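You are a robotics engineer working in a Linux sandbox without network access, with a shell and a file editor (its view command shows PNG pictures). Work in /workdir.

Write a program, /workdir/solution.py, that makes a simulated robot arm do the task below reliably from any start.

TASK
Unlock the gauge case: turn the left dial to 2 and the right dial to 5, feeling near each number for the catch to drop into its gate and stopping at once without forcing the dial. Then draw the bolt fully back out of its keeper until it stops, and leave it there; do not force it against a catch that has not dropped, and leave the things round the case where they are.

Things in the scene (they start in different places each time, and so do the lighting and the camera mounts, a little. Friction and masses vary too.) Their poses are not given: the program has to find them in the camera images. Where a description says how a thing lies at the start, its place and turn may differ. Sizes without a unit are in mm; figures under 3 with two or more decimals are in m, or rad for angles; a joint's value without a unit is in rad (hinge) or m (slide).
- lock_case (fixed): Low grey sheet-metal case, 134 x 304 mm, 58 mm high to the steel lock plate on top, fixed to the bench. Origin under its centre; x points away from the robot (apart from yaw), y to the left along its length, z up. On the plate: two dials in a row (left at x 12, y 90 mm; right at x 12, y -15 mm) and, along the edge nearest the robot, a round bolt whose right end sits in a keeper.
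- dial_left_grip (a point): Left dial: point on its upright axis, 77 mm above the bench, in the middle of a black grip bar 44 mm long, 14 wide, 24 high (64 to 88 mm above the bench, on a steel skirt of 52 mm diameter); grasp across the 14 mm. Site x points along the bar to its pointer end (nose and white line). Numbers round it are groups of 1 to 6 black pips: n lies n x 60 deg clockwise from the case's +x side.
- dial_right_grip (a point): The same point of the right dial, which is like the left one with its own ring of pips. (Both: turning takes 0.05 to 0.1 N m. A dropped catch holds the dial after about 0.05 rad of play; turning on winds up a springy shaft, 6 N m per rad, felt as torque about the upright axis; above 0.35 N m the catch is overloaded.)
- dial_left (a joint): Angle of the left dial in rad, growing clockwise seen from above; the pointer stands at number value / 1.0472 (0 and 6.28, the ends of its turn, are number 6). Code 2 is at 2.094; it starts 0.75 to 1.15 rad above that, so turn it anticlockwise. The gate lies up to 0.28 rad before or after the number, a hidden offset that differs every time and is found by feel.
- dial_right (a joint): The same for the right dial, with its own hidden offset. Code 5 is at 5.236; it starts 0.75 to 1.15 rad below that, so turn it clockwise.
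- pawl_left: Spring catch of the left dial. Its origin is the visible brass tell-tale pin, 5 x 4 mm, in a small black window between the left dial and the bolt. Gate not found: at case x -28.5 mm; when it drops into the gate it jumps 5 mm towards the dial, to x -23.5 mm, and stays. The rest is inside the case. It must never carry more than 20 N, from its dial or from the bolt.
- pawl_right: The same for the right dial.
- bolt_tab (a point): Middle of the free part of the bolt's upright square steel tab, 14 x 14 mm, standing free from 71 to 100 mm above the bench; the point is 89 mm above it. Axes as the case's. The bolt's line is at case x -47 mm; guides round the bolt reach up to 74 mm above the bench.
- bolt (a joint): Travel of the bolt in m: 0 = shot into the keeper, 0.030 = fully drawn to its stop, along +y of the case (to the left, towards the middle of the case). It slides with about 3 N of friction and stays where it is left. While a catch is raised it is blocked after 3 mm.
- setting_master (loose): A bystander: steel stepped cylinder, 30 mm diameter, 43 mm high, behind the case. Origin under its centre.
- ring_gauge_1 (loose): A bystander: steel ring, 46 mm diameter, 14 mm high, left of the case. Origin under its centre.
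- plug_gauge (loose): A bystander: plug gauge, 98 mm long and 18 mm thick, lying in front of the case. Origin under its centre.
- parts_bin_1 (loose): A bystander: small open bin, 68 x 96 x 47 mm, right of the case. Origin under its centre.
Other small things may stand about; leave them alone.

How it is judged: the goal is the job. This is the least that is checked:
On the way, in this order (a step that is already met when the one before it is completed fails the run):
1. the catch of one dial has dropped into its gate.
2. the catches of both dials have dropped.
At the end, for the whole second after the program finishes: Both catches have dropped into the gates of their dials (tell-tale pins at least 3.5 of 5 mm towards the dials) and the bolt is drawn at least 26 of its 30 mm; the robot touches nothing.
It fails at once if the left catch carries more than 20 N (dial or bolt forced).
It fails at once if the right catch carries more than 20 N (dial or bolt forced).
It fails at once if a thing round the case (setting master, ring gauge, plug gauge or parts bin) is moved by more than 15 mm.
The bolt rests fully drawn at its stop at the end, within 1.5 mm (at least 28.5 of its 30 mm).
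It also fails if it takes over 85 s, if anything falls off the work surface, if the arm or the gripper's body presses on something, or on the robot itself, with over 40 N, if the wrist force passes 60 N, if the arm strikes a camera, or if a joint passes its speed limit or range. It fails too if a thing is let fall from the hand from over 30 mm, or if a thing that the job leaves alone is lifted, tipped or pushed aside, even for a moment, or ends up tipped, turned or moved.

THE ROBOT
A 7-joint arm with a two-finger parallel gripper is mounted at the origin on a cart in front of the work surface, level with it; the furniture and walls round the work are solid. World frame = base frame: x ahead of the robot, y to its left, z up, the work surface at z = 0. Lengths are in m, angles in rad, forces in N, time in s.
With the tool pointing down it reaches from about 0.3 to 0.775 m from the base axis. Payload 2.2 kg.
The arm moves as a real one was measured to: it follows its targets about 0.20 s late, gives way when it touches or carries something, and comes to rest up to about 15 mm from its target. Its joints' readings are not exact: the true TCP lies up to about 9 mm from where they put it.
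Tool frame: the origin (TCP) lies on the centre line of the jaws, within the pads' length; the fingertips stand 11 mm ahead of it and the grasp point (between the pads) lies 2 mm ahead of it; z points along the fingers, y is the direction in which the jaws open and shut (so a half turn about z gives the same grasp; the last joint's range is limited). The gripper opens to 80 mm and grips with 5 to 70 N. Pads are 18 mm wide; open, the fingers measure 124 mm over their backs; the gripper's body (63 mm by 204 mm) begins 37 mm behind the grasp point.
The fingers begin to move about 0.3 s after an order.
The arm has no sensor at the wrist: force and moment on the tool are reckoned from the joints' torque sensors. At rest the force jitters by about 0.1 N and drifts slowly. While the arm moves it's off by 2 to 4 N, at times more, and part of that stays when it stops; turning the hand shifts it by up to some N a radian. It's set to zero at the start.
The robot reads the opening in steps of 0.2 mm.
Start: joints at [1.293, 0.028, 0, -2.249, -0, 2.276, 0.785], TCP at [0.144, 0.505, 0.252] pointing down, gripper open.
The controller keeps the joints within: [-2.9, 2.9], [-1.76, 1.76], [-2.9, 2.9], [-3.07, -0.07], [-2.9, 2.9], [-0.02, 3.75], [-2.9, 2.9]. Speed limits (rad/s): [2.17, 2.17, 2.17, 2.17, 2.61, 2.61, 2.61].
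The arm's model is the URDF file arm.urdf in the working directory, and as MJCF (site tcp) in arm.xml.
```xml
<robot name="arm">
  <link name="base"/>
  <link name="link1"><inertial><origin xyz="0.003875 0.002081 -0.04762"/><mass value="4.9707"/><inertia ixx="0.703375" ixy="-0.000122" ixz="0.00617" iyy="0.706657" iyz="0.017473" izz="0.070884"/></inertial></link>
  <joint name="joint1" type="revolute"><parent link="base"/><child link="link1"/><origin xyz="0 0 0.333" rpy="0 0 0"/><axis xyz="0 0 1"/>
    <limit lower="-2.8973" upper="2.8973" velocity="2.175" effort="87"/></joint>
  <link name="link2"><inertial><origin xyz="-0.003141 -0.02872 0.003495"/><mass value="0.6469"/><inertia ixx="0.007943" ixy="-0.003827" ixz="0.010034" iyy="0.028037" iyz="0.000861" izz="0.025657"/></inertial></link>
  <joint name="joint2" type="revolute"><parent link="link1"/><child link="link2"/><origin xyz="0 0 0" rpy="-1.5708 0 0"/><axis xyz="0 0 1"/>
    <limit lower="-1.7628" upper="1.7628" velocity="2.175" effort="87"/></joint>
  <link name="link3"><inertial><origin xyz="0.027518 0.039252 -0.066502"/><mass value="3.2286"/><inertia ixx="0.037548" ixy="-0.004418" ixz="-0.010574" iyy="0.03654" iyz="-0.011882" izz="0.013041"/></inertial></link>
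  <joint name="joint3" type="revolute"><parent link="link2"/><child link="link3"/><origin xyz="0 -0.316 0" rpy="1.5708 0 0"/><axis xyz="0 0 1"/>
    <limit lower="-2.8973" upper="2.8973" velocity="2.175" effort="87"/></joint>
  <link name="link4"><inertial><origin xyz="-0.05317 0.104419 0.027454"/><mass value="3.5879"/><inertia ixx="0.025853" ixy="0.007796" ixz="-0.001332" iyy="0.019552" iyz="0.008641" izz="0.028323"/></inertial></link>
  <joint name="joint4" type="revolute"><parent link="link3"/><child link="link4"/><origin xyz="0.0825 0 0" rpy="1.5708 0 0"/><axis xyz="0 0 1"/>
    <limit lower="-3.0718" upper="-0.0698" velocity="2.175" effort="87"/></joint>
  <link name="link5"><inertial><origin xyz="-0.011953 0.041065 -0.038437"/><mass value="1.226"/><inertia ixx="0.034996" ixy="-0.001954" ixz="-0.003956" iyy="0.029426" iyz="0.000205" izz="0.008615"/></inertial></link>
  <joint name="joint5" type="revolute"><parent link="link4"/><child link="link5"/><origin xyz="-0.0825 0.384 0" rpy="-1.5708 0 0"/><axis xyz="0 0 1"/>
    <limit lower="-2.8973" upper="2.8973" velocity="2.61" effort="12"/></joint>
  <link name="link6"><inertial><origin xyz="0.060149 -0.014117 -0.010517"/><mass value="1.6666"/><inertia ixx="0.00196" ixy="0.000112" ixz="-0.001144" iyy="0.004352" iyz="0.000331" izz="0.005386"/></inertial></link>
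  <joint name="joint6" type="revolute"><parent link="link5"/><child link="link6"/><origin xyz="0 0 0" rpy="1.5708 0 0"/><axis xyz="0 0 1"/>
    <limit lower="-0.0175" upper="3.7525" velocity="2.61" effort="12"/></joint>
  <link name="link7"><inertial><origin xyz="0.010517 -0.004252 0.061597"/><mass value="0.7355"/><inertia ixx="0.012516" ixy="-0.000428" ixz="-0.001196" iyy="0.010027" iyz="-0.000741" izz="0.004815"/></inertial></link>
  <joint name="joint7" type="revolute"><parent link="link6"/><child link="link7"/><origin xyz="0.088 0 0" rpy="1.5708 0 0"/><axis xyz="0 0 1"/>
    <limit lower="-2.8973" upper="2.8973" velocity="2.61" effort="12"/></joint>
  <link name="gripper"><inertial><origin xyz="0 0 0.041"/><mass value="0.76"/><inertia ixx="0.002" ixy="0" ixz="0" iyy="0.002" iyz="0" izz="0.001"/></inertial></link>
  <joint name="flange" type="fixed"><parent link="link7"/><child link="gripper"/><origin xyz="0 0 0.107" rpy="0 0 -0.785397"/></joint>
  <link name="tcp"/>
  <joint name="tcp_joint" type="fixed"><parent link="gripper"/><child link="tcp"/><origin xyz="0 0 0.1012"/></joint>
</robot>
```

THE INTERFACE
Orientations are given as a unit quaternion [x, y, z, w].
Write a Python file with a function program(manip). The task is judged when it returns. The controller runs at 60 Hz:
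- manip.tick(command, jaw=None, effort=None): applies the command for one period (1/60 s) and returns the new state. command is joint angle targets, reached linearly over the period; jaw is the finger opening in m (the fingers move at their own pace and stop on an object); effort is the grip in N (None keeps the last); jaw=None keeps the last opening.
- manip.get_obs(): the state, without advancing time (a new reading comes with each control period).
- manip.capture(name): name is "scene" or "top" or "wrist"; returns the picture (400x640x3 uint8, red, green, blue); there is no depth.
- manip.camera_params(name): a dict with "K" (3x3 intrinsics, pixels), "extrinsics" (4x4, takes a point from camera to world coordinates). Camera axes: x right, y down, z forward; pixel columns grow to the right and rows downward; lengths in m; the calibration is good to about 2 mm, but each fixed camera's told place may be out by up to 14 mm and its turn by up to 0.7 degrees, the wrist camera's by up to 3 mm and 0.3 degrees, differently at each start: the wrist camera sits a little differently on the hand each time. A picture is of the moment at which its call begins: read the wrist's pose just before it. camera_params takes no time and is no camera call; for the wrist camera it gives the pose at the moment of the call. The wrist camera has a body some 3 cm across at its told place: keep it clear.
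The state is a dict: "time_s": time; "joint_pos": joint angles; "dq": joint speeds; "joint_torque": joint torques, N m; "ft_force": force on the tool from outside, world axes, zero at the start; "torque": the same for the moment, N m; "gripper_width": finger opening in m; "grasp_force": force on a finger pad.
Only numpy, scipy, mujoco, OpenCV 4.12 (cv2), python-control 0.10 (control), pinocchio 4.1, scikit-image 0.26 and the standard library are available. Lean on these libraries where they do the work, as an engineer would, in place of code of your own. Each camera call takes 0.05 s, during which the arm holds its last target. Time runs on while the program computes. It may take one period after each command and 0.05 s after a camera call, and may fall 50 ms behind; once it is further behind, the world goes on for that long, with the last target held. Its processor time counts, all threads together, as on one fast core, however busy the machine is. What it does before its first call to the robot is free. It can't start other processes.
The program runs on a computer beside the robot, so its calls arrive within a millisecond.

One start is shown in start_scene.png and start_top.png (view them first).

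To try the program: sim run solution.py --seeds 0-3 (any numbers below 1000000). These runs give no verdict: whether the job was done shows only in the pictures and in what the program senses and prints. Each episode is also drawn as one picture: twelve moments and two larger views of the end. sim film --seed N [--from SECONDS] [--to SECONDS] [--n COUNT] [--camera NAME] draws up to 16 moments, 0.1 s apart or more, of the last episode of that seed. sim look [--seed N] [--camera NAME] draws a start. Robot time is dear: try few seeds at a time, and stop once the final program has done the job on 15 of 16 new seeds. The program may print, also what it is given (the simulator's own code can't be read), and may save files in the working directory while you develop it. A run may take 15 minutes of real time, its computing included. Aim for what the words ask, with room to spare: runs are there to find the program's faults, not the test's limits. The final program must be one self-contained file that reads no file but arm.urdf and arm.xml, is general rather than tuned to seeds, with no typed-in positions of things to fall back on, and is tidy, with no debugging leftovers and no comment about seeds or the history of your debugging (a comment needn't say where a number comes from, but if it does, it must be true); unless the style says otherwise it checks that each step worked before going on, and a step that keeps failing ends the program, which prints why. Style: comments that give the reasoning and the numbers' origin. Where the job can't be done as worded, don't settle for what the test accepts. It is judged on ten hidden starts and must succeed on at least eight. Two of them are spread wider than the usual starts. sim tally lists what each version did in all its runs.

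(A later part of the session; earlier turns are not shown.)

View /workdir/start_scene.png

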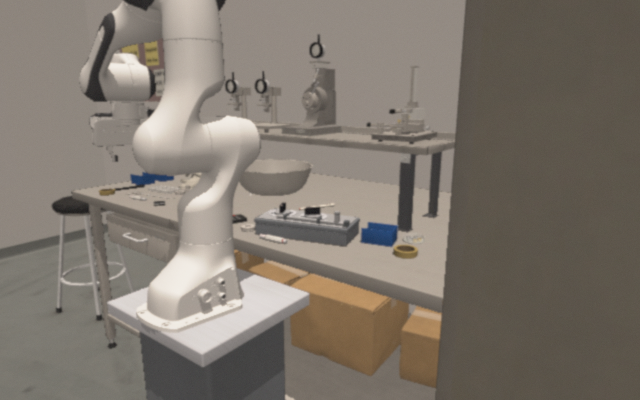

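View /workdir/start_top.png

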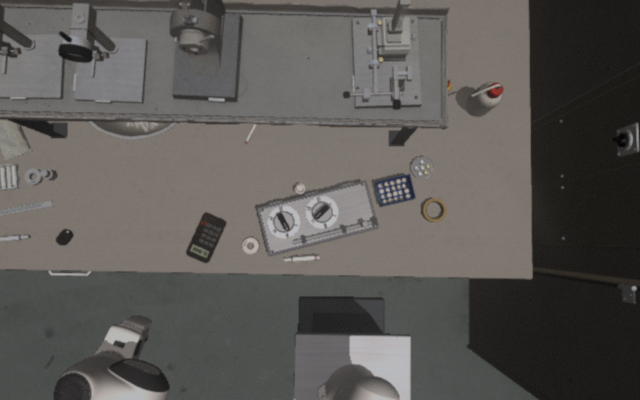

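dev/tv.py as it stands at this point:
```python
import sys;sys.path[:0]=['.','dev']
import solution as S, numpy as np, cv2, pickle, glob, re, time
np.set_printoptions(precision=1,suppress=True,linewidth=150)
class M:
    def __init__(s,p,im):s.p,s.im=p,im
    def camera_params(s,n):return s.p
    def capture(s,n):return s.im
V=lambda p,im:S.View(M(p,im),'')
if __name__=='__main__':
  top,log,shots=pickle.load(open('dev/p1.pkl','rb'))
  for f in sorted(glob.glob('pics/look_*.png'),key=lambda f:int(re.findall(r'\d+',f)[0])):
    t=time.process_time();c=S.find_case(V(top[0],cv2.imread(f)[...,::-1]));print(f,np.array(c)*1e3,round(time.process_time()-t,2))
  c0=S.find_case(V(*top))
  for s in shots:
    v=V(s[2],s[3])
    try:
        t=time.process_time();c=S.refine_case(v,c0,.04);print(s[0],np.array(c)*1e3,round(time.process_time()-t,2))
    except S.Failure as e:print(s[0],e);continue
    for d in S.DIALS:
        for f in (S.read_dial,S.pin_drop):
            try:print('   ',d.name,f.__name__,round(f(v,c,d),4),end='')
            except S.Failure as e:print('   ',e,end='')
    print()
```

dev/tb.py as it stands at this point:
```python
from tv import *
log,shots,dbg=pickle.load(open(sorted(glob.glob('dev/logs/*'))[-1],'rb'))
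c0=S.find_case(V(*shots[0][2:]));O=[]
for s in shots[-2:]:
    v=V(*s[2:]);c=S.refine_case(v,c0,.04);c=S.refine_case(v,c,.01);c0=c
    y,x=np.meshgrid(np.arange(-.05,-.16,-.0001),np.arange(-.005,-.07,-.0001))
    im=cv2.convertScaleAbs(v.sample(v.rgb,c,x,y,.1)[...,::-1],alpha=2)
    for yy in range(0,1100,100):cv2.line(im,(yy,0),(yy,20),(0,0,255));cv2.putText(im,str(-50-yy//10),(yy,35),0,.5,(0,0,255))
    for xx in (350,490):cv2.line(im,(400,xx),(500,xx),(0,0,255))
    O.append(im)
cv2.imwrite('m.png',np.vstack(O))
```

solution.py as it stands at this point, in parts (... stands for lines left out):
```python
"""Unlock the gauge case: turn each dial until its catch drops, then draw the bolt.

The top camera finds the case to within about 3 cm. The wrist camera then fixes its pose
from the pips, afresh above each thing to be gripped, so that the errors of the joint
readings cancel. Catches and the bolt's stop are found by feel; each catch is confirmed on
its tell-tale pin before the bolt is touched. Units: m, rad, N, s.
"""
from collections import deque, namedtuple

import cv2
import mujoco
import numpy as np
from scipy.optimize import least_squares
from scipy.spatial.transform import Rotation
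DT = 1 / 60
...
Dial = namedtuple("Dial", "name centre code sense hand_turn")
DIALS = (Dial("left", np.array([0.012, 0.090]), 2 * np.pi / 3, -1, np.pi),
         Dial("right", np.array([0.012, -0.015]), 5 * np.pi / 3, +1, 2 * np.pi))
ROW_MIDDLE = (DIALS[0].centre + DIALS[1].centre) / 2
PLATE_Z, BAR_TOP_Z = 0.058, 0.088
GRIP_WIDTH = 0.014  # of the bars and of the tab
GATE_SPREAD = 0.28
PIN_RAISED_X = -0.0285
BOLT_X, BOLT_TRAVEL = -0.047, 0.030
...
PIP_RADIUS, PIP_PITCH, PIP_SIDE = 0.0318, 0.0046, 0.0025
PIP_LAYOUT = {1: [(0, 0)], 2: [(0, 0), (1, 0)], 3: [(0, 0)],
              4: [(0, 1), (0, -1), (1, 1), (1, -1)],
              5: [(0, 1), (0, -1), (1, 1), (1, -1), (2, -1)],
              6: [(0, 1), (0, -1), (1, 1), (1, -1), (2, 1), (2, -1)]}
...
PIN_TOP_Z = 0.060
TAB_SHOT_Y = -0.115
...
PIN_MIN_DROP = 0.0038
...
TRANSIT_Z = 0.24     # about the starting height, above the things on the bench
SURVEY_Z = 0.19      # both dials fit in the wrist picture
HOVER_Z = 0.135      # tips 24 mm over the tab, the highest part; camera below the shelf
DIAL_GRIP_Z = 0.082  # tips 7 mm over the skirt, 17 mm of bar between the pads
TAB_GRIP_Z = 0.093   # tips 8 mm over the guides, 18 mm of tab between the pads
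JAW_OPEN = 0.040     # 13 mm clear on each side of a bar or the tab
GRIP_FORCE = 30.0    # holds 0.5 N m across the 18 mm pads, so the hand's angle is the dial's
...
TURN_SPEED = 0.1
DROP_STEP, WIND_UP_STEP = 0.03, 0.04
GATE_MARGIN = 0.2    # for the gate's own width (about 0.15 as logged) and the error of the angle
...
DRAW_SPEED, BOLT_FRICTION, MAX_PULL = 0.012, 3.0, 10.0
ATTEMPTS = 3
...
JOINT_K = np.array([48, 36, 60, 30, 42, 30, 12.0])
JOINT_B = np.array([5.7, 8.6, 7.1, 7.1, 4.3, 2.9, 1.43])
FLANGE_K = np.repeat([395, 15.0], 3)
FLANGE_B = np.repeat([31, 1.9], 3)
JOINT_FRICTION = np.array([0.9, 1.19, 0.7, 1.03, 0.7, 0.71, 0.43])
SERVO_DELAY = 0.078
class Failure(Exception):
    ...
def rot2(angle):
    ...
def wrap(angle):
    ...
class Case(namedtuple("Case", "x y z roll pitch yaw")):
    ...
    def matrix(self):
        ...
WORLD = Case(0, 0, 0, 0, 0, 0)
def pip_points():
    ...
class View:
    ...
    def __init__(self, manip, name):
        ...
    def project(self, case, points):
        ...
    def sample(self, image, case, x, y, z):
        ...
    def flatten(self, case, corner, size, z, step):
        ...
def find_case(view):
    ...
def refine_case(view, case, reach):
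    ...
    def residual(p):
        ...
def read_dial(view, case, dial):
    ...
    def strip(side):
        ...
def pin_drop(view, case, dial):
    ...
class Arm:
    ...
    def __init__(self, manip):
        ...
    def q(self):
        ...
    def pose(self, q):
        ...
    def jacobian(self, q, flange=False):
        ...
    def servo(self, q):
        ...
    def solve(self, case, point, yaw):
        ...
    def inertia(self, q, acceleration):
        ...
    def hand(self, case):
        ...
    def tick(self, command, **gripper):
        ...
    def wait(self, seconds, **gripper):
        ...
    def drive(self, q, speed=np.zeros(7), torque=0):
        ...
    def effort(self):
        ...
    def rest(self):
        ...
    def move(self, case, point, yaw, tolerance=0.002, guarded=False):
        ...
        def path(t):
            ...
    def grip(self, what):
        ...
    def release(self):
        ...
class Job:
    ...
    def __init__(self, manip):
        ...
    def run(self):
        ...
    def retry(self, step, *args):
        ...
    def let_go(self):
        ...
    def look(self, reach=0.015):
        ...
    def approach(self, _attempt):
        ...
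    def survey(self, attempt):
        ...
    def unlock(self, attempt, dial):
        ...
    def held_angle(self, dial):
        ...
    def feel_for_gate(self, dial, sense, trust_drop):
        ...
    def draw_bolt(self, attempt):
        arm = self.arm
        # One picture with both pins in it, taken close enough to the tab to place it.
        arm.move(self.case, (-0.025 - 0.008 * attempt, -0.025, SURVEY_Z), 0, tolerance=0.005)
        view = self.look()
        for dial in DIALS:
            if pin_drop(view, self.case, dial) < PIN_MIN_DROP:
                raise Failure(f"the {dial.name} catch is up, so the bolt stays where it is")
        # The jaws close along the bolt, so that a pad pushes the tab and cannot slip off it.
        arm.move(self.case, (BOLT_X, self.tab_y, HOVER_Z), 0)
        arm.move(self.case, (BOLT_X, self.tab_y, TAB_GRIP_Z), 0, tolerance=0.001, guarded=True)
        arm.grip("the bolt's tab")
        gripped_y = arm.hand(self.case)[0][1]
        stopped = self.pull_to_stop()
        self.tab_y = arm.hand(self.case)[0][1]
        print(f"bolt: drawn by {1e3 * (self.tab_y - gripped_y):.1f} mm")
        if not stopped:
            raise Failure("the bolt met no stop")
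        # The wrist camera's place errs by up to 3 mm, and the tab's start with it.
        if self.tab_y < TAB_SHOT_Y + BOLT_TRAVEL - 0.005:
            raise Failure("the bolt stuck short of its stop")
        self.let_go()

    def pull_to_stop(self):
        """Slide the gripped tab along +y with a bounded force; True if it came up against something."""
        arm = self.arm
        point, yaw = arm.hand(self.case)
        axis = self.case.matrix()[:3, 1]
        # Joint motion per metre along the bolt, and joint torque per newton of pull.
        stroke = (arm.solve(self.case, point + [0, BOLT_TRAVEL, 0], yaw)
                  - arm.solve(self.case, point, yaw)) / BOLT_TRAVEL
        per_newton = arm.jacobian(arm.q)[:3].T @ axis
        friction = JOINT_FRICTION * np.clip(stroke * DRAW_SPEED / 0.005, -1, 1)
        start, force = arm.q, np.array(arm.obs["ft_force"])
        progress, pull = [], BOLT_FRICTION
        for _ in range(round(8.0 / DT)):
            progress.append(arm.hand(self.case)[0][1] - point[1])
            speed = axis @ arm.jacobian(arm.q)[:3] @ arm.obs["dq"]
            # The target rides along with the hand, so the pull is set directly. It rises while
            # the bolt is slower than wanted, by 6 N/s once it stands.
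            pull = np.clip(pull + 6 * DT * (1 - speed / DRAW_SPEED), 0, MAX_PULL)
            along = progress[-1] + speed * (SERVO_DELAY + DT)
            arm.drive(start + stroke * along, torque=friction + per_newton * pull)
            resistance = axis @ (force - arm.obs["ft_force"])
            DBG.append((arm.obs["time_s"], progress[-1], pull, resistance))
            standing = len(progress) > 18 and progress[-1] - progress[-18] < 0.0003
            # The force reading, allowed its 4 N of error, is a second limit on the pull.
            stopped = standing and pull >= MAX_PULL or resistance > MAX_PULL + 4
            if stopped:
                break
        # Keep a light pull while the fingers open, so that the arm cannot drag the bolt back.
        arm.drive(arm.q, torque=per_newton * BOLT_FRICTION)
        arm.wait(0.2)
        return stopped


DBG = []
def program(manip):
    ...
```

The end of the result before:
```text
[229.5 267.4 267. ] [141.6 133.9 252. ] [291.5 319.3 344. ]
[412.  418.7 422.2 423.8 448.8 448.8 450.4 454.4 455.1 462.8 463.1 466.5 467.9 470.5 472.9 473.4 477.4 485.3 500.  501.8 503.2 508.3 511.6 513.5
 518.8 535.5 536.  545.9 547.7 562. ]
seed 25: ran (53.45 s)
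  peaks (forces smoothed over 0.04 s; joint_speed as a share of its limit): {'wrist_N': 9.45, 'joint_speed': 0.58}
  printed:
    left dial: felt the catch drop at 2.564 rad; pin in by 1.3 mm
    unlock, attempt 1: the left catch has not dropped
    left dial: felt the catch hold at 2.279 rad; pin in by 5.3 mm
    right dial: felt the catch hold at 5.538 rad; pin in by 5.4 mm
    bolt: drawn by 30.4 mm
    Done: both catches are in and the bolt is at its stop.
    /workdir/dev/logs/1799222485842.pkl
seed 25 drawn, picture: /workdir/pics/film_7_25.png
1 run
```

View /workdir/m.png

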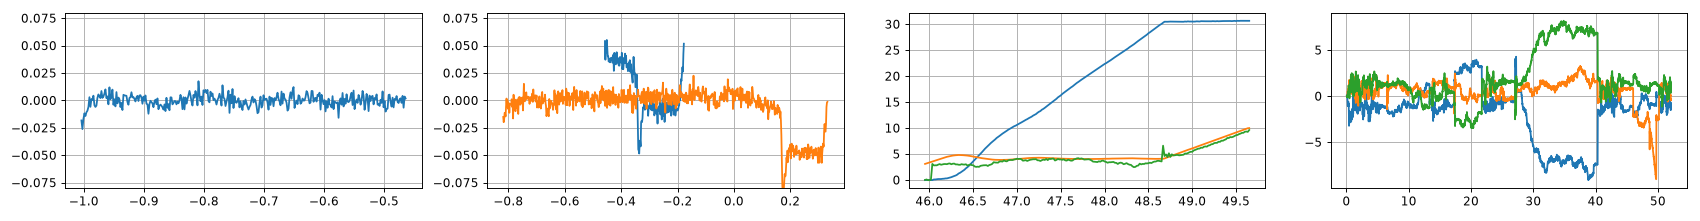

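```bash
cd /workdir; sed -i '/DBG.append/d' solution.py; python - <<'E'
s=open('/workdir/solution.py').read()
s=s.replace("DBG = []\n\n\n","")
def rep(a,b):
    global s
    assert s.count(a)==1,a
    s=s.replace(a,b)
rep('''from the pips, afresh above each thing to be gripped, so that the errors of the joint
readings cancel.''','''from the pips, afresh just before each grip, so that the errors of the joint
readings cancel.''')
rep("stopped = standing and pull >= MAX_PULL or resistance","stopped = (standing and pull >= MAX_PULL) or resistance")
rep('''        # Joint motion per metre along the bolt, and joint torque per newton of pull.
        stroke = (arm.solve(self.case, point + [0, BOLT_TRAVEL, 0], yaw)
''','''        # Joint motion per metre along the bolt, and joint torque per newton of pull.
        stroke = (arm.solve(self.case, point + [0, BOLT_TRAVEL, 0], yaw)
''')
rep("        # The wrist camera's place errs by up to 3 mm, and the tab's start with it.","        # Allow for the wrist camera's 3 mm; a raised catch would hold the bolt 27 mm short.")
open('/workdir/solution.py','w').write(s)
E
cat solution.py; awk 'length>115' solution.py
```

```text
"""Unlock the gauge case: turn each dial until its catch drops, then draw the bolt.

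The top camera finds the case to within about 3 cm. The wrist camera then fixes its pose
from the pips, afresh just before each grip, so that the errors of the joint
readings cancel. Catches and the bolt's stop are found by feel; each catch is confirmed on
its tell-tale pin before the bolt is touched. Units: m, rad, N, s.
"""
from collections import deque, namedtuple

import cv2
import mujoco
import numpy as np
from scipy.optimize import least_squares
from scipy.spatial.transform import Rotation

DT = 1 / 60

# ---- The case, in its own frame (task description, unless marked as measured) ----
# sense: sign of the dial's travel (clockwise positive). hand_turn: the hand's x axis against
# the pointer; of the two equal grasps it is the one that keeps joint 7 far from its limits.
Dial = namedtuple("Dial", "name centre code sense hand_turn")
DIALS = (Dial("left", np.array([0.012, 0.090]), 2 * np.pi / 3, -1, np.pi),
         Dial("right", np.array([0.012, -0.015]), 5 * np.pi / 3, +1, 2 * np.pi))
ROW_MIDDLE = (DIALS[0].centre + DIALS[1].centre) / 2
PLATE_Z, BAR_TOP_Z = 0.058, 0.088
GRIP_WIDTH = 0.014  # of the bars and of the tab
GATE_SPREAD = 0.28
PIN_RAISED_X = -0.0285
BOLT_X, BOLT_TRAVEL = -0.047, 0.030
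# Measured in wrist pictures: radius of the innermost pips, radial pitch, half the spacing of
# a double row; each number's pips as (row, side). The pin's window hides two of number 3's.
PIP_RADIUS, PIP_PITCH, PIP_SIDE = 0.0318, 0.0046, 0.0025
PIP_LAYOUT = {1: [(0, 0)], 2: [(0, 0), (1, 0)], 3: [(0, 0)],
              4: [(0, 1), (0, -1), (1, 1), (1, -1)],
              5: [(0, 1), (0, -1), (1, 1), (1, -1), (2, -1)],
              6: [(0, 1), (0, -1), (1, 1), (1, -1), (2, 1), (2, -1)]}
# Also measured there: the top of the pins, and where the tab stands with the bolt shot.
PIN_TOP_Z = 0.060
TAB_SHOT_Y = -0.115
# A dropped pin must show the task's 3.5 mm plus 0.3 mm for the reading (raised: about 1 mm).
PIN_MIN_DROP = 0.0038

# ---- TCP heights; the fingertips are 11 mm lower ----
TRANSIT_Z = 0.24     # about the starting height, above the things on the bench
SURVEY_Z = 0.19      # both dials fit in the wrist picture
HOVER_Z = 0.135      # tips 24 mm over the tab, the highest part; camera below the shelf
DIAL_GRIP_Z = 0.082  # tips 7 mm over the skirt, 17 mm of bar between the pads
TAB_GRIP_Z = 0.093   # tips 8 mm over the guides, 18 mm of tab between the pads
JAW_OPEN = 0.040     # 13 mm clear on each side of a bar or the tab
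GRIP_FORCE = 30.0    # holds 0.5 N m across the 18 mm pads, so the hand's angle is the dial's

# ---- Feeling ----
# In logged turns the drag falls by 0.05 N m or more as the catch drops (noise: 0.005); that is
# the signal to stop. If it is missed, the shaft's wind-up is the second one: at this speed the
# 0.15 s needed to notice and stop add 0.09 N m, and 0.1 + 0.04 + 0.09 is well under 0.35 N m.
TURN_SPEED = 0.1
DROP_STEP, WIND_UP_STEP = 0.03, 0.04
GATE_MARGIN = 0.2    # for the gate's own width (about 0.15 as logged) and the error of the angle
# The pull is held to half of what a catch may carry and to over three times the bolt's friction.
DRAW_SPEED, BOLT_FRICTION, MAX_PULL = 0.012, 3.0, 10.0
ATTEMPTS = 3

# ---- The arm's servo, fitted to a logged free movement ----
# It acts as a spring and damper on each joint plus one at the flange (shift, turn), gets its
# targets some periods late, and works against dry friction in the joints.
JOINT_K = np.array([48, 36, 60, 30, 42, 30, 12.0])
JOINT_B = np.array([5.7, 8.6, 7.1, 7.1, 4.3, 2.9, 1.43])
FLANGE_K = np.repeat([395, 15.0], 3)
FLANGE_B = np.repeat([31, 1.9], 3)
JOINT_FRICTION = np.array([0.9, 1.19, 0.7, 1.03, 0.7, 0.71, 0.43])
SERVO_DELAY = 0.078


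class Failure(Exception):
    """A step did not work; the message says why."""


def rot2(angle):
    c, s = np.cos(angle), np.sin(angle)
    return np.array([[c, -s], [s, c]])


def wrap(angle):
    return (angle + np.pi) % (2 * np.pi) - np.pi


class Case(namedtuple("Case", "x y z roll pitch yaw")):
    """Pose of the case in the world as the joint readings see it."""

    def matrix(self):
        m = np.eye(4)
        m[:3, :3], m[:3, 3] = Rotation.from_euler("xyz", self[3:]).as_matrix(), self[:3]
        return m


WORLD = Case(0, 0, 0, 0, 0, 0)


# ------------------------------------------------------------------ vision

def pip_points():
    return np.array([[*(dial.centre + rot2(-n * np.pi / 3)
                        @ [PIP_RADIUS + PIP_PITCH * row, PIP_SIDE * side]), PLATE_Z]
                     for dial in DIALS for n, pips in PIP_LAYOUT.items() for row, side in pips])


class View:
    """One picture, with the camera's pose at that moment."""

    def __init__(self, manip, name):
        params = manip.camera_params(name)
        self.rgb = manip.capture(name).astype(np.float32)
        self.grey = cv2.cvtColor(self.rgb, cv2.COLOR_RGB2GRAY)
        self.camera = np.asarray(params["K"]) @ np.linalg.inv(params["extrinsics"])[:3]

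    def project(self, case, points):
        p = self.camera @ case.matrix() @ np.c_[points, np.ones(len(points))].T
        return (p[:2] / p[2]).T

    def sample(self, image, case, x, y, z):
        """The image at a 2-D grid of case points, all at height z; 0 outside the picture."""
        x, y = np.broadcast_arrays(x, y)
        uv = self.project(case, np.c_[x.ravel(), y.ravel(), np.full(x.size, z)])
        return cv2.remap(image, uv.reshape(*x.shape, 2).astype(np.float32), None, cv2.INTER_LINEAR)

    def flatten(self, case, corner, size, z, step):
        """Grey plan view of the plane z: pixel (column, row) is at corner + step * (column, row)."""
        plane = np.array([[step, 0, corner[0]], [0, step, corner[1]], [0, 0, z], [0, 0, 1]])
        homography = self.camera @ case.matrix() @ plane
        plan = cv2.warpPerspective(self.grey, homography, (int(size[0] / step), int(size[1] / step)),
                                   flags=cv2.INTER_LINEAR | cv2.WARP_INVERSE_MAP)
        return plan, homography


def find_case(view):
    """Rough pose from the top camera: two dark bars on bright discs, the right way apart."""
    step, corner, size = 0.002, np.array([0.2, -0.6]), (0.65, 1.2)  # all the arm can reach
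    plan, _ = view.flatten(WORLD, corner, size, 0.075, step)
    half = 21  # 42 mm, just inside the white ring
    along, across = np.mgrid[-half:half + 1, -half:half + 1] * step
    radius = np.hypot(along, across)
    score = np.full(plan.shape, -1.0, np.float32)
    inner = score[half:-half, half:-half]
    for angle in np.arange(0, np.pi, np.pi / 12):
        u, v = np.tensordot(rot2(angle), [along, across], 1)
        template = np.where(radius < 0.028, 0.75, 1.0).astype(np.float32)
        template[(abs(u) < 0.024) & (abs(v) < 0.007)] = 0.1
        match = cv2.matchTemplate(plan, cv2.GaussianBlur(template, (0, 0), 1.2), cv2.TM_CCOEFF_NORMED)
        np.maximum(inner, match, out=inner)
    rows, cols = np.nonzero((score == cv2.dilate(score, np.ones((15, 15)))) & (score > 0.45))
    spots, quality = corner + step * np.c_[cols, rows], score[rows, cols]
    spacing = np.linalg.norm(DIALS[0].centre - DIALS[1].centre)
    # The case's +y points to the robot's left, which tells the two dials apart.
    pairs = [(min(quality[i], quality[j]), i, j) for i in range(len(spots)) for j in range(len(spots))
             if spots[i, 1] > spots[j, 1] and abs(np.linalg.norm(spots[i] - spots[j]) - spacing) < 0.01]
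    if not pairs:
        raise Failure("the top camera does not show the two dials")
    _, i, j = max(pairs)
    dx, dy = spots[i] - spots[j]
    yaw = np.arctan2(-dx, dy)
    origin = (spots[i] + spots[j]) / 2 - rot2(yaw) @ ROW_MIDDLE
    return Case(*origin, 0.0, 0.0, 0.0, yaw)


def refine_case(view, case, reach):
    """Fit the pose to the pips in a wrist picture; `case` may be out by up to `reach`."""
    step, pips = 0.0004, pip_points()
    corner = pips[:, :2].min(0) - reach - 0.005
    plan, homography = view.flatten(case, corner, np.ptp(pips[:, :2], axis=0) + 2 * reach + 0.01,
                                    PLATE_Z, step)
    # A pip (3 mm) vanishes under a 5 mm closing, a shadow does not: the ratio ignores lighting.
    ground = cv2.morphologyEx(plan, cv2.MORPH_CLOSE, cv2.getStructuringElement(cv2.MORPH_ELLIPSE, (13, 13)))
    _, _, stats, centres = cv2.connectedComponentsWithStats((plan < 0.5 * ground).astype(np.uint8))
    width, height, area = stats[:, 2] * step, stats[:, 3] * step, stats[:, 4] * step ** 2
    centres = centres[(area > 2.5e-6) & (np.minimum(width, height) > 0.0017) & (np.maximum(width, height) < 0.0045)]
    spots = corner + step * centres
    model, seen = np.nonzero(np.linalg.norm(pips[:, None, :2] - spots, axis=2) < reach)
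    if len(model) < 10:
        raise Failure("the wrist camera does not show the pips")
    # Let every near pip-spot pair vote; the scale of the similarity takes up the height error.
    similarity, _ = cv2.estimateAffinePartial2D(pips[model, :2] * 1e3, spots[seen] * 1e3,
                                                ransacReprojThreshold=1.2, maxIters=8000, confidence=0.99999)
    if similarity is None:
        raise Failure("the dark spots seen are not the pips")
    expected = pips[:, :2] @ similarity[:, :2].T + similarity[:, 2] / 1e3
    model, seen = np.nonzero(np.linalg.norm(expected[:, None] - spots, axis=2) < 0.0015)
    if len(set(seen)) < 12:  # of 19 a ring; a chance match gathers far fewer
        raise Failure(f"only {len(set(seen))} pips were recognised")
    pixels = cv2.perspectiveTransform(centres[None, seen], homography)[0]

    def residual(p):
        # Tilt shows only weakly in one ring, so it is held near the last estimate.
        return np.r_[(view.project(Case(*p), pips[model]) - pixels).ravel(), 25 * (p[3:5] - case[3:5])]

    fit = least_squares(residual, case, loss="soft_l1", f_scale=0.5, x_scale=[1, 1, 1, 10, 10, 10])
    fitted = Case(*fit.x)
    if np.median(abs(fit.fun)) > 1.0 or abs(fitted.z) > 0.02 or abs(fitted.yaw - case.yaw) > 0.2:
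        raise Failure("the pips do not fit the case")
    return fitted


def read_dial(view, case, dial):
    """The dial's angle, from the white line that runs between black flanks on top of its bar."""
    angles = np.arange(0, 2 * np.pi, 0.01)[:, None]
    along = np.linspace(0.005, 0.018, 14)
    image = np.log(view.grey + 10)

    def strip(side):
        x = dial.centre[0] + along * np.cos(angles) + side * np.sin(angles)
        y = dial.centre[1] - along * np.sin(angles) + side * np.cos(angles)
        return view.sample(image, case, x, y, BAR_TOP_Z).mean(1)

    contrast = strip(0) - np.maximum(strip(0.004), strip(-0.004))
    if contrast.max() < 0.4:
        raise Failure(f"the {dial.name} dial's pointer is not visible")
    weight = np.clip(contrast - 0.6 * contrast.max(), 0, None)
    return np.angle(weight @ np.exp(1j * angles[:, 0])) % (2 * np.pi)


def pin_drop(view, case, dial):
    """How far the brass tell-tale pin has moved towards its dial."""
    step = 0.0002
    x, y = np.meshgrid(PIN_RAISED_X + np.arange(-0.007, 0.012, step),
                       dial.centre[1] + np.arange(-0.005, 0.005, step))
    rgb = view.sample(view.rgb, case, x, y, PIN_TOP_Z)
    # Red over blue as a ratio, less the lamp's tint as the grey surround shows it.
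    yellow = np.log((rgb[..., 0] + 15) / (rgb[..., 2] + 15))
    yellow -= np.median(yellow)
    brass = yellow > max(0.3, 0.55 * yellow.max())
    if brass.sum() * step ** 2 < 10e-6:  # half the pin's 20 mm2
        raise Failure(f"the {dial.name} tell-tale pin is not visible")
    return x[brass].mean() - PIN_RAISED_X


# ------------------------------------------------------------------ the arm

class Arm:
    """Kinematics and a positioning loop that makes up for the servo's lag and friction."""

    def __init__(self, manip):
        self.manip = manip
        self.model = mujoco.MjModel.from_xml_path("arm.xml")
        self.data = mujoco.MjData(self.model)
        self.obs = manip.get_obs()
        self.trim = np.zeros(7)  # integral term, N m: learns the servo's gravity error
        self.sent = deque([self.q] * 8, maxlen=8)  # the latest targets

    @property
    def q(self):
        return np.array(self.obs["joint_pos"])

    def pose(self, q):
        self.data.qpos[:] = q
        mujoco.mj_kinematics(self.model, self.data)
        mujoco.mj_comPos(self.model, self.data)
        site = self.data.site("tcp")
        return site.xpos.copy(), site.xmat.reshape(3, 3).copy()

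    def jacobian(self, q, flange=False):
        tcp, _ = self.pose(q)
        hand, jac = self.data.body("gripper"), np.zeros((6, 7))
        mujoco.mj_jac(self.model, self.data, jac[:3], jac[3:], hand.xpos if flange else tcp, hand.id)
        return jac

    def servo(self, q):
        """The servo's stiffness and damping matrices in joint space."""
        jac = self.jacobian(q, flange=True)
        return np.diag(JOINT_K) + jac.T * FLANGE_K @ jac, np.diag(JOINT_B) + jac.T * FLANGE_B @ jac

    def solve(self, case, point, yaw):
        """Joints for the hand square to the case, its x axis at `yaw` there; joint 3 stays at 0."""
        position = case.matrix()[:3] @ [*point, 1]
        target = case.matrix()[:3, :3] @ Rotation.from_euler("xz", [np.pi, yaw]).as_matrix()
        bearing = np.arctan2(position[1], position[0])
        q = np.array([bearing, 0.2, 0, -2.3, 0, 2.5, np.pi / 4 + bearing - case.yaw - yaw])
        free = [0, 1, 3, 4, 5, 6]
        for _ in range(30):
            p, r = self.pose(q)
            error = np.r_[position - p, Rotation.from_matrix(target @ r.T).as_rotvec()]
            if abs(error).max() < 1e-6:
                low, high = self.model.jnt_range.T
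                if np.all((q > low + 0.08) & (q < high - 0.08)):
                    return q
                break
            q[free] += np.clip(np.linalg.solve(self.jacobian(q)[:, free], error), -0.3, 0.3)
        raise Failure(f"the hand cannot reach {np.round(position, 3)}")

    def inertia(self, q, acceleration):
        """Joint torque needed for `acceleration`."""
        self.data.qpos[:] = q
        mujoco.mj_fwdPosition(self.model, self.data)
        torque = np.zeros(7)
        mujoco.mj_mulM(self.model, self.data, torque, acceleration)
        return torque

    def hand(self, case):
        """TCP position in the case's frame and the yaw of the hand's x axis there, unwrapped."""
        p, r = self.pose(self.q)
        to_case = np.linalg.inv(case.matrix())[:3]
        axis = to_case[:, :3] @ r[:, 0]
        nominal = np.pi / 4 + self.q[0] - self.q[6] - case.yaw
        return to_case @ [*p, 1], nominal + wrap(np.arctan2(axis[1], axis[0]) - nominal)

    def tick(self, command, **gripper):
        self.sent.append(command)
        self.obs = self.manip.tick(command, **gripper)

    def wait(self, seconds, **gripper):
        for _ in range(round(seconds / DT)):
            self.tick(self.sent[-1], **gripper)

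    def drive(self, q, speed=np.zeros(7), torque=0):
        """Send the target at which the servo, passing q at `speed`, gives `torque`."""
        stiffness, damping = self.servo(q)
        self.tick(q + np.linalg.solve(stiffness, damping @ speed + torque + self.trim))

    def effort(self):
        """Torque the servo now spends on friction and contact, from its deflection.

        The encoders are far quieter than the torque sensors, whose reading about the upright
        axis wanders by as much as a catch's signal while the hand turns.
        """
        stiffness, damping = self.servo(self.q)
        whole, part = divmod(SERVO_DELAY / DT, 1)
        target = (1 - part) * self.sent[-1 - int(whole)] + part * self.sent[-2 - int(whole)]
        return stiffness @ (target - self.q) - damping @ self.obs["dq"] - self.trim

    def rest(self):
        """Stay here with the servo's spring slack, so that friction holds the arm still."""
        self.drive(self.q)

    def move(self, case, point, yaw, tolerance=0.002, guarded=False):
        """Smooth move in joint space, then close in until the TCP is within `tolerance`."""
        start, goal = self.q, self.solve(case, point, yaw)
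        travel = goal - start
        distance = np.linalg.norm(self.pose(goal)[0] - self.pose(start)[0])
        # The peak speed is 1.9 times the mean: about 60 % of each joint's limit at most.
        duration = max(0.7, abs(travel[:6]).max() / 0.65, abs(travel[6]) / 0.8,
                       (5 if guarded else 3) * distance ** 0.5)
        lift = self.obs["ft_force"][2]

        def path(t):
            s = np.clip(t / duration, 0, 1)
            return start + travel * s ** 3 * (10 - 15 * s + 6 * s * s)

        for t in np.arange(0, duration + 2.0, DT):
            # A target sent now acts SERVO_DELAY after the end of this period.
            before, ahead, after = (path(t + SERVO_DELAY + k * DT) for k in range(3))
            speed = (after - before) / (2 * DT)
            lag = path(t) - self.q
            self.trim += 3 * DT * self.servo(self.q)[0] @ np.clip(lag, -0.005, 0.005)
            self.trim = np.clip(self.trim, -1.5, 1.5)
            # Cancel each joint's friction in the direction it has to move; the ramps (tuned on
            # a model of the servo) keep this from chattering round the goal.
            friction = JOINT_FRICTION * np.clip(speed / 0.02 + lag / 0.005, -1, 1)
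            self.drive(ahead, speed, friction + self.inertia(ahead, (after - 2 * ahead + before) / DT ** 2))
            if guarded and self.obs["ft_force"][2] - lift > 10:  # the reading errs by 4 N
                self.rest()
                raise Failure("the fingers met something on the way down")
            miss = self.jacobian(goal) @ (goal - self.q)
            shift, turn = np.linalg.norm(miss[:3]), np.linalg.norm(miss[3:])
            if t > duration and shift < tolerance and turn < 8 * tolerance and abs(self.obs["dq"]).max() < 0.015:
                break
        self.rest()
        if shift > tolerance + 0.003:
            raise Failure(f"the hand stopped {1e3 * shift:.0f} mm from its goal")

    def grip(self, what):
        # Close the last part slowly: one finger may touch first and has to shift the arm.
        for jaw in np.arange(GRIP_WIDTH + 0.012, GRIP_WIDTH - 0.004, -0.02 * DT):
            self.wait(DT, jaw=jaw, effort=GRIP_FORCE)
        self.wait(0.5, jaw=0.0)
        self.rest()
        self.wait(0.15)
        width = self.obs["gripper_width"]
        if abs(width - GRIP_WIDTH) > 0.003 or self.obs["grasp_force"] < GRIP_FORCE / 2:
            raise Failure(f"{what} is not between the pads (opening {1e3 * width:.1f} mm)")

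    def release(self):
        for _ in range(round(2.0 / DT)):
            self.wait(DT, jaw=JAW_OPEN)
            if abs(self.obs["gripper_width"] - JAW_OPEN) < 0.003:
                return
        raise Failure("the fingers did not open")


# ------------------------------------------------------------------ the job

class Job:
    """The steps of the task, sharing the latest estimate of the case's pose."""

    def __init__(self, manip):
        self.manip, self.arm = manip, Arm(manip)
        self.case = WORLD
        self.angles = {}  # last known angle of each dial, by name
        self.tab_y = TAB_SHOT_Y

    def run(self):
        self.retry(self.approach)
        self.retry(self.survey)
        for dial in DIALS:
            self.retry(self.unlock, dial)
        self.retry(self.draw_bolt)

    def retry(self, step, *args):
        for attempt in range(ATTEMPTS):
            try:
                return step(attempt, *args)
            except Failure as failure:
                print(f"{step.__name__}, attempt {attempt + 1}: {failure}")
                reason = failure
                self.let_go()
        raise Failure(f"{step.__name__} failed {ATTEMPTS} times, last because {reason}")

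    def let_go(self):
        """Open the fingers and, if they are down among the parts, lift them straight out."""
        self.arm.release()
        point, yaw = self.arm.hand(self.case)
        if point[2] < HOVER_Z - 0.01:
            self.arm.move(self.case, (*point[:2], HOVER_Z), yaw, tolerance=0.003)

    def look(self, reach=0.015):
        view = View(self.manip, "wrist")
        self.case = refine_case(view, self.case, reach)
        return view

    def approach(self, _attempt):
        self.case = find_case(View(self.manip, "top"))
        self.arm.wait(DT, jaw=JAW_OPEN)
        # Stay on the robot's side of the case while high up: the shelf overhangs the far side.
        self.arm.move(self.case, (-0.07, ROW_MIDDLE[1], TRANSIT_Z), 0, tolerance=0.02)

    def survey(self, attempt):
        # Another try is made from a little nearer the robot, which moves the hand's shadow.
        self.arm.move(self.case, (-0.02 - 0.008 * attempt, ROW_MIDDLE[1], SURVEY_Z), 0, tolerance=0.005)
        view = self.look(reach=0.045)  # the top camera errs by up to 14 + 17 mm, the arm by 9
        self.angles = {dial.name: read_dial(view, self.case, dial) for dial in DIALS}

    def unlock(self, attempt, dial):
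        arm = self.arm
        arm.move(self.case, (*dial.centre, HOVER_Z + 0.004 * attempt), dial.hand_turn - self.angles[dial.name])
        view = self.look()
        angle = self.angles[dial.name] = read_dial(view, self.case, dial)
        # After a first try the catch may be in already: a locked dial must not be turned again.
        may_be_in = attempt and abs(angle - dial.code) < GATE_SPREAD + GATE_MARGIN
        if may_be_in and pin_drop(view, self.case, dial) > PIN_MIN_DROP:
            return
        arm.move(self.case, (*dial.centre, DIAL_GRIP_Z), dial.hand_turn - angle, tolerance=0.001, guarded=True)
        arm.grip(f"the {dial.name} dial")
        # Turn the given way, unless an earlier try has passed all of the gate's range.
        past = dial.sense * (angle - dial.code) > GATE_SPREAD + GATE_MARGIN / 2
        felt = self.feel_for_gate(dial, -dial.sense if past else dial.sense, trust_drop=attempt == 0)
        self.angles[dial.name] = self.held_angle(dial)
        self.let_go()
        drop = pin_drop(self.look(), self.case, dial)
        print(f"{dial.name} dial: felt {felt} at {self.angles[dial.name]:.3f} rad; pin in by {1e3 * drop:.1f} mm")
        if drop < PIN_MIN_DROP:
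            raise Failure(f"the {dial.name} catch has not dropped")

    def held_angle(self, dial):
        return dial.hand_turn - self.arm.hand(self.case)[1]

    def feel_for_gate(self, dial, sense, trust_drop):
        """Turn the gripped dial with joint 7 alone until the catch is felt; says what was felt."""
        arm = self.arm
        start, wrist = arm.q, sense * np.eye(7)[6]  # joint 7 counts clockwise, like the dials
        to_code = sense * (dial.code - self.held_angle(dial))
        end = to_code + GATE_SPREAD + GATE_MARGIN
        drag, felt, turned, speed = [], "nothing", 0.0, 0.0
        while turned < end:
            speed = min(TURN_SPEED, speed + 0.4 * DT)
            turned += speed * DT
            arm.drive(start + wrist * turned, wrist * speed, wrist * JOINT_FRICTION)
            # Until the joint has broken loose, the servo's effort says nothing about the dial.
            if drag or wrist @ arm.obs["dq"] > 0.6 * TURN_SPEED:
                drag.append(wrist @ arm.effort())
            if len(drag) < 6:
                continue
            # Against the last 0.6 s, so that friction and its slow drift drop out.
            change = np.mean(drag[-3:]) - np.median(drag[-36:])
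            if change > WIND_UP_STEP:
                # Reverse the friction torque for a moment, which brakes and unwinds the shaft.
                arm.drive(arm.q, torque=-wrist * JOINT_FRICTION)
                arm.wait(0.2)
                felt = "the catch hold"
                break
            near_code = turned > to_code - GATE_SPREAD - GATE_MARGIN
            if trust_drop and near_code and change < -DROP_STEP and felt == "nothing":
                # Stop well inside the 0.05 rad of play, with the catch just clear of the edge.
                felt, end = "the catch drop", turned + 0.015
        arm.rest()
        arm.wait(0.2)
        return felt

    def draw_bolt(self, attempt):
        arm = self.arm
        # One picture with both pins in it, taken close enough to the tab to place it.
        arm.move(self.case, (-0.025 - 0.008 * attempt, -0.025, SURVEY_Z), 0, tolerance=0.005)
        view = self.look()
        for dial in DIALS:
            if pin_drop(view, self.case, dial) < PIN_MIN_DROP:
                raise Failure(f"the {dial.name} catch is up, so the bolt stays where it is")
        # The jaws close along the bolt, so that a pad pushes the tab and cannot slip off it.
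        arm.move(self.case, (BOLT_X, self.tab_y, HOVER_Z), 0)
        arm.move(self.case, (BOLT_X, self.tab_y, TAB_GRIP_Z), 0, tolerance=0.001, guarded=True)
        arm.grip("the bolt's tab")
        gripped_y = arm.hand(self.case)[0][1]
        stopped = self.pull_to_stop()
        self.tab_y = arm.hand(self.case)[0][1]
        print(f"bolt: drawn by {1e3 * (self.tab_y - gripped_y):.1f} mm")
        if not stopped:
            raise Failure("the bolt met no stop")
        # Allow for the wrist camera's 3 mm; a raised catch would hold the bolt 27 mm short.
        if self.tab_y < TAB_SHOT_Y + BOLT_TRAVEL - 0.005:
            raise Failure("the bolt stuck short of its stop")
        self.let_go()

    def pull_to_stop(self):
        """Slide the gripped tab along +y with a bounded force; True if it came up against something."""
        arm = self.arm
        point, yaw = arm.hand(self.case)
        axis = self.case.matrix()[:3, 1]
        # Joint motion per metre along the bolt, and joint torque per newton of pull.
        stroke = (arm.solve(self.case, point + [0, BOLT_TRAVEL, 0], yaw)
                  - arm.solve(self.case, point, yaw)) / BOLT_TRAVEL
        per_newton = arm.jacobian(arm.q)[:3].T @ axis
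        friction = JOINT_FRICTION * np.clip(stroke * DRAW_SPEED / 0.005, -1, 1)
        start, force = arm.q, np.array(arm.obs["ft_force"])
        progress, pull = [], BOLT_FRICTION
        for _ in range(round(8.0 / DT)):
            progress.append(arm.hand(self.case)[0][1] - point[1])
            speed = axis @ arm.jacobian(arm.q)[:3] @ arm.obs["dq"]
            # The target rides along with the hand, so the pull is set directly. It rises while
            # the bolt is slower than wanted, by 6 N/s once it stands.
            pull = np.clip(pull + 6 * DT * (1 - speed / DRAW_SPEED), 0, MAX_PULL)
            along = progress[-1] + speed * (SERVO_DELAY + DT)
            arm.drive(start + stroke * along, torque=friction + per_newton * pull)
            resistance = axis @ (force - arm.obs["ft_force"])
            standing = len(progress) > 18 and progress[-1] - progress[-18] < 0.0003
            # The force reading, allowed its 4 N of error, is a second limit on the pull.
            stopped = (standing and pull >= MAX_PULL) or resistance > MAX_PULL + 4
            if stopped:
                break
        # Keep a light pull while the fingers open, so that the arm cannot drag the bolt back.
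        arm.drive(arm.q, torque=per_newton * BOLT_FRICTION)
        arm.wait(0.2)
        return stopped


def program(manip):
    try:
        Job(manip).run()
        print("Done: both catches are in and the bolt is at its stop.")
    except Failure as failure:
        print(f"Stopped: {failure}")
    centres = centres[(area > 2.5e-6) & (np.minimum(width, height) > 0.0017) & (np.maximum(width, height) < 0.0045)]
```

```bash
cd /workdir; python - <<'E'
s=open('/workdir/solution.py').read()
def rep(a,b):
    global s
    assert s.count(a)==1,a
    s=s.replace(a,b)
rep("The pin's window hides two of number 3's.","Number 3 shows one, next to the pin's window.")
rep('''# Also measured there: the top of the pins, and where the tab stands with the bolt shot.
PIN_TOP_Z = 0.060
TAB_SHOT_Y = -0.115
''','''TAB_SHOT_Y = -0.115  # also measured there: the tab's place on the case with the bolt shot
PIN_TOP_Z = 0.060    # estimate: the pins stand just proud of the plate
''')
rep("# The pull is held to half of what a catch may carry and to over three times the bolt's friction.","# The greatest pull is half of what a catch may carry, yet over three times the bolt's friction.")
rep('''    width, height, area = stats[:, 2] * step, stats[:, 3] * step, stats[:, 4] * step ** 2
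    centres = centres[(area > 2.5e-6) & (np.minimum(width, height) > 0.0017) & (np.maximum(width, height) < 0.0045)]
''','''    extent, area = stats[:, 2:4] * step, stats[:, 4] * step ** 2
    centres = centres[(area > 2.5e-6) & (extent.min(1) > 0.0017) & (extent.max(1) < 0.0045)]
''')
rep('''from the pips, afresh just before each grip, so that the errors of the joint
readings cancel. Catches and the bolt's stop are found by feel; each catch is confirmed on
its tell-tale pin before the bolt is touched. Units: m, rad, N, s.''','''from the pips, afresh just before each grip, so that the errors of the joint readings cancel.
Catches and the bolt's stop are found by feel; each catch is confirmed on its tell-tale pin
before the bolt is touched. Units: m, rad, N, s.''')
rep('''    half = 21  # 42 mm, just inside the white ring
''','''    # Template, tried at every 15 degrees: black bar, grey skirt, white ring (out to 42 mm).
    half = 21
''')
open('/workdir/solution.py','w').write(s)
E
cat > dev/st.py <<'E'
from tv import *
r=np.random.default_rng(0)
def deg(im):
    return np.clip(im*r.uniform(.45,1.5)*r.uniform(.85,1.15,3)+r.normal(0,2,im.shape),0,255).astype('u1')
for fn in sorted(glob.glob('dev/logs/*')):
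    log,shots,dbg=pickle.load(open(fn,'rb'));c0=S.find_case(V(*shots[0][2:]));c=c0
    bad=0
    for k in range(15):
        try:bad+=np.abs(np.array(S.find_case(V(shots[0][2],deg(shots[0][3]))))-c0)[:2].max()>.005
        except S.Failure:bad+=1
    print('top',np.array(c0)*1e3,'bad',bad)
    for i,s in enumerate(shots[1:]):
        c=S.refine_case(V(*s[2:]),c,.045);E=[];f=0;A=[];Pn=[]
        for k in range(30):
            e=.028 if i==0 else .005;v=V(s[2],deg(s[3]))
            p=S.Case(*(np.array(c)+r.uniform(-1,1,6)*[e,e,.012 if i==0 else .003,.02,.02,.06 if i==0 else .01]))
            try:
                d=S.refine_case(v,p,.045 if i==0 else .015);E.append(np.abs(np.array(d)-c))
            except S.Failure:f+=1;continue
            a=[];pn=[]
            for dl in S.DIALS:
                for L,fu in ((a,S.read_dial),(pn,S.pin_drop)):
                    try:L.append(fu(v,d,dl))
                    except S.Failure:L.append(np.nan)
            A.append(a);Pn.append(pn)
        print('  ',i,np.array(c)[:3]*1e3,'fail',f,np.max(E,0)*1e3,'ang ptp',np.ptp(A,axis=0)*1e3,'pin',np.min(Pn,0)*1e3,np.max(Pn,0)*1e3)
E
python dev/st.py
```

```text
top [ 496.5  -29.3    0.     0.     0.  -297.1] bad 0
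   0 [500.  -36.2   7.3] fail 0 [0.2 0.1 0.1 1.3 3.4 0.3] ang ptp [ 6.5 11.3] pin [1. 1.] [1.2 1.2]
   1 [500.9 -36.2   6.9] fail 0 [0.1 0.1 0.1 1.5 1.6 0.5] ang ptp [5.1 4.6] pin [1.1 1.3] [1.2 1.4]
   2 [501.5 -36.5   7. ] fail 0 [0.1 0.1 0.1 1.3 2.4 0.6] ang ptp [5.3 nan] pin [5.2 nan] [5.4 nan]
   3 [498.7 -36.5   6.3] fail 0 [0.1 0.2 0.1 2.8 1.9 0.6] ang ptp [nan 7.2] pin [nan 0.6] [nan 0.7]
   4 [498.2 -36.7   6.3] fail 0 [0.2 0.2 0.1 2.8 2.8 0.7] ang ptp [7.  9.9] pin [5.2 5.2] [5.4 5.4]
   5 [497.8 -36.4   7. ] fail 0 [0.1 0.1 0.1 1.6 1.7 0.4] ang ptp [6.4 5.4] pin [5.1 5. ] [5.2 5.1]
   6 [497.8 -36.4   6.9] fail 0 [0.1 0.1 0.2 1.  1.8 0.2] ang ptp [7.8 7.2] pin [5.  5.1] [5.1 5.3]
top [452.6 210.7   0.    0.    0.  273. ] bad 0
   0 [473.  194.7   7.4] fail 0 [0.2 0.1 0.1 2.1 3.1 0.2] ang ptp [ 7.8 13. ] pin [0.8 0.8] [1.  0.9]
   1 [473.4 194.7   6.8] fail 0 [0.1 0.1 0.1 1.5 2.3 0.5] ang ptp [7.1 4.7] pin [nan  1.] [nan 1.3]
   2 [472.2 193.    6.9] fail 0 [0.2 0.2 0.1 1.5 2.4 0.5] ang ptp [8.8 nan] pin [5.3 nan] [5.3 nan]
   3 [469.8 189.3   5.8] fail 0 [0.2 0.2 0.2 3.9 2.8 1.2] ang ptp [ nan 10.5] pin [nan 0.6] [nan 0.7]
Traceback (most recent call last):
  File "/workdir/dev/st.py", line 13, in <module>
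    c=S.refine_case(V(*s[2:]),c,.045);E=[];f=0;A=[];Pn=[]
  File "/workdir/solution.py", line 188, in refine_case
    raise Failure(f"only {len(set(seen))} pips were recognised")
solution.Failure: only 1 pips were recognised
```

```bash
cd /workdir; python - <<'E'
s=open('/workdir/solution.py').read()
a=s.index("    model, seen = np.nonzero(np.linalg.norm(pips[:, None, :2] - spots, axis=2) < reach)")
b=s.index("    pixels = cv2.perspectiveTransform")
s=s[:a]+"    model, seen = match_pips(pips[:, :2], spots, reach)\n"+s[b:]
s=s.replace('''def refine_case(view''','''def match_pips(pips, spots, reach):
    """Indices of the pips and dark spots that pair up, by a vote on the shift between them."""
    model, seen = np.nonzero(np.linalg.norm(pips[:, None] - spots, axis=2) < reach)
    if len(model) < MIN_PIPS:
        raise Failure("the wrist camera does not show the pips")
    best = []
    # A 12 mm height error scales the pattern by up to 7.5 %; the top camera's yaw is good to
    # well within 0.09 rad. Half a step of either moves the outermost pips by 0.7 mm.
    for scale, turn in product(np.linspace(0.925, 1.075, 11), np.linspace(-0.09, 0.09, 13)):
        shifts = spots[seen] - scale * (pips[model] - ROW_MIDDLE) @ rot2(turn).T
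        votes = KDTree(shifts)
        winner = shifts[votes.query_ball_point(shifts, 0.0015, return_length=True).argmax()]
        best = max(best, votes.query_ball_point(winner, 0.0015), key=len)
    if len(best) < MIN_PIPS:
        raise Failure(f"only {len(best)} pips were recognised")
    return model[best], seen[best]


def refine_case(view''')
s=s.replace("from collections import deque, namedtuple\n","from collections import deque, namedtuple\nfrom itertools import product\n")
s=s.replace("from scipy.spatial.transform","from scipy.spatial import KDTree\nfrom scipy.spatial.transform")
s=s.replace("# A dropped pin must show","MIN_PIPS = 12        # of 19 a ring; more than any one group, so a chance match cannot pass\n# A dropped pin must show")
s=s.replace("MIN_PIPS = 12        # of 19 a ring; more than any one group, so a chance match cannot pass","MIN_PIPS = 12        # needed for a pose: of a ring's 19, the bar and fingers hide a few")
open('/workdir/solution.py','w').write(s)
E
sed -i 's/range(30)/range(15)/' dev/st.py; time python dev/st.py; python dev/tv.py | sed -n '31,36p'
```

```text
top [ 496.5  -29.3    0.     0.     0.  -297.1] bad 0
   0 [500.  -36.2   7.3] fail 0 [0.2 0.1 0.1 1.  3.4 0.3] ang ptp [ 4.4 11.3] pin [1. 1.] [1.2 1.2]
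   1 [500.9 -36.2   6.9] fail 0 [0.  0.1 0.  1.2 1.1 0.4] ang ptp [4.9 3.2] pin [1.1 1.3] [1.2 1.4]
   2 [501.5 -36.5   7. ] fail 0 [0.1 0.1 0.1 1.2 1.8 0.4] ang ptp [3.1 nan] pin [5.3 nan] [5.4 nan]
   3 [498.7 -36.5   6.3] fail 0 [0.1 0.1 0.1 2.3 1.4 0.6] ang ptp [nan 10.] pin [nan 0.6] [nan 0.7]
   4 [498.2 -36.7   6.3] fail 0 [0.2 0.1 0.1 2.1 2.9 0.4] ang ptp [6.  7.3] pin [5.2 5.3] [5.3 5.4]
   5 [497.8 -36.4   7. ] fail 0 [0.1 0.1 0.1 1.4 2.4 0.3] ang ptp [6.9 7.2] pin [5.1 5. ] [5.2 5.1]
   6 [497.8 -36.4   6.9] fail 0 [0.1 0.1 0.1 1.6 1.2 0.2] ang ptp [5.1 5.3] pin [5.1 5.1] [5.1 5.3]
top [452.6 210.7   0.    0.    0.  273. ] bad 0
   0 [473.  194.7   7.4] fail 1 [0.1 0.1 0.2 2.5 2.8 0.3] ang ptp [8.2 9.5] pin [0.9 0.8] [1.  0.9]
   1 [473.4 194.7   6.8] fail 0 [0.2 0.1 0.1 1.2 2.3 0.6] ang ptp [5.6 3.8] pin [nan 1.1] [nan 1.3]
   2 [472.2 193.    6.9] fail 0 [0.1 0.1 0.  1.2 1.6 0.4] ang ptp [4.6 nan] pin [5.3 nan] [5.3 nan]
   3 [469.8 189.3   5.8] fail 0 [0.1 0.3 0.1 4.6 2.6 0.7] ang ptp [nan 9.5] pin [nan 0.6] [nan 0.7]
   4 [469.2 190.3   5.9] fail 0 [0.2 0.2 0.3 3.6 3.3 0.7] ang ptp [ nan 12.2] pin [nan  5.] [nan 5.2]
   5 [470.9 192.3   6.5] fail 0 [0.1 0.2 0.3 2.  1.8 0.7] ang ptp [6.5 8.9] pin [5.1 5.2] [5.3 5.4]
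   6 [471.  192.4   6.5] fail 0 [0.1 0.1 0.1 1.3 1.9 0.3] ang ptp [5.4 7.1] pin [5.1 5.2] [5.3 5.3]
top [ 509.9   48.7    0.     0.     0.  -254.4] bad 0
   0 [508.5  41.5   6.4] fail 0 [0.2 0.1 0.1 1.  3.7 0.3] ang ptp [3.8 8.9] pin [0.9 1. ] [1.  1.1]
   1 [509.1  42.1   6.2] fail 0 [0.1 0.  0.  0.8 1.1 0.4] ang ptp [3.2 5.6] pin [nan 1.2] [nan 1.3]
   2 [510.   41.4   6.1] fail 0 [0.2 0.1 0.1 1.6 2.3 0.6] ang ptp [7.3 nan] pin [5.2 nan] [5.3 nan]
   3 [508.  41.   5.] fail 0 [0.2 0.2 0.2 2.5 3.5 0.9] ang ptp [nan 8.2] pin [nan 0.6] [nan 0.7]
   4 [507.   41.    5.2] fail 0 [0.5 0.3 0.3 7.  6.6 0.9] ang ptp [10.3 12. ] pin [5.2 5.2] [5.5 5.5]
   5 [506.5  41.4   5.8] fail 0 [0.2 0.1 0.1 1.2 2.9 0.5] ang ptp [4.2 6.2] pin [5.1 5.1] [5.2 5.1]
   6 [506.6  41.4   5.8] fail 0 [0.2 0.1 0.2 1.5 3.  0.4] ang ptp [48.8  7.1] pin [5.2 5.1] [5.3 5.2]
top [501.1 -79.4   0.    0.    0.  -78.3] bad 0
   0 [521.1 -81.1   7.1] fail 0 [0.3 0.1 0.1 1.5 6.  0.2] ang ptp [ 5.5 12.1] pin [0.9 1. ] [1.  1.1]
   1 [522.3 -80.9   6.8] fail 0 [0.1 0.1 0.1 1.5 1.8 0.4] ang ptp [5.6 5.2] pin [nan 1.2] [nan 1.3]
   2 [521.3 -81.2   6.8] fail 0 [0.1 0.1 0.1 1.1 2.  0.4] ang ptp [ 4. nan] pin [1.2 nan] [1.4 nan]
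   3 [521.3 -81.3   6.7] fail 0 [0.1 0.1 0.1 0.9 1.7 0.4] ang ptp [4.8 nan] pin [1.2 nan] [1.3 nan]
   4 [520.7 -81.5   6.9] fail 0 [0.3 0.1 0.2 1.5 5.7 0.4] ang ptp [8.6 nan] pin [5.3 nan] [5.4 nan]
   5 [516.7 -84.8   5.9] fail 0 [0.1 0.1 0.1 2.  1.8 1.3] ang ptp [nan 6.4] pin [nan 0.5] [nan 0.7]
   6 [517.2 -82.7   5.9] fail 0 [0.1 0.1 0.1 1.9 2.6 0.8] ang ptp [9.2 9.6] pin [5.3 5.4] [5.4 5.5]
   7 [518.9 -82.3   6.4] fail 0 [0.1 0.  0.1 0.7 1.4 0.3] ang ptp [3.6 5.1] pin [5.  5.1] [5.1 5.2]
   8 [518.8 -82.4   6.4] fail 0 [0.1 0.1 0.1 0.8 1.8 0.3] ang ptp [6.7 7.2] pin [5.  5.1] [5.1 5.2]
look [ 498.9  -37.7    7.4   -7.    -9.9 -269.8] 0.04
    left read_dial 2.891    left pin_drop 0.001    right read_dial 4.377    right pin_drop 0.001
look2 [ 500.2  -36.3    7.1   -4.9  -16.4 -267.8] 0.06
    left read_dial 2.8955    left pin_drop 0.001    right read_dial 4.4047    right pin_drop 0.0011
left [ 500.9  -36.     6.9   -2.3  -16.7 -266.8] 0.05
    left read_dial 2.9093    left pin_drop 0.0011    right read_dial 4.4501    right pin_drop 0.0014

real	0m24.358s
user	0m24.866s
sys	0m1.594s
```

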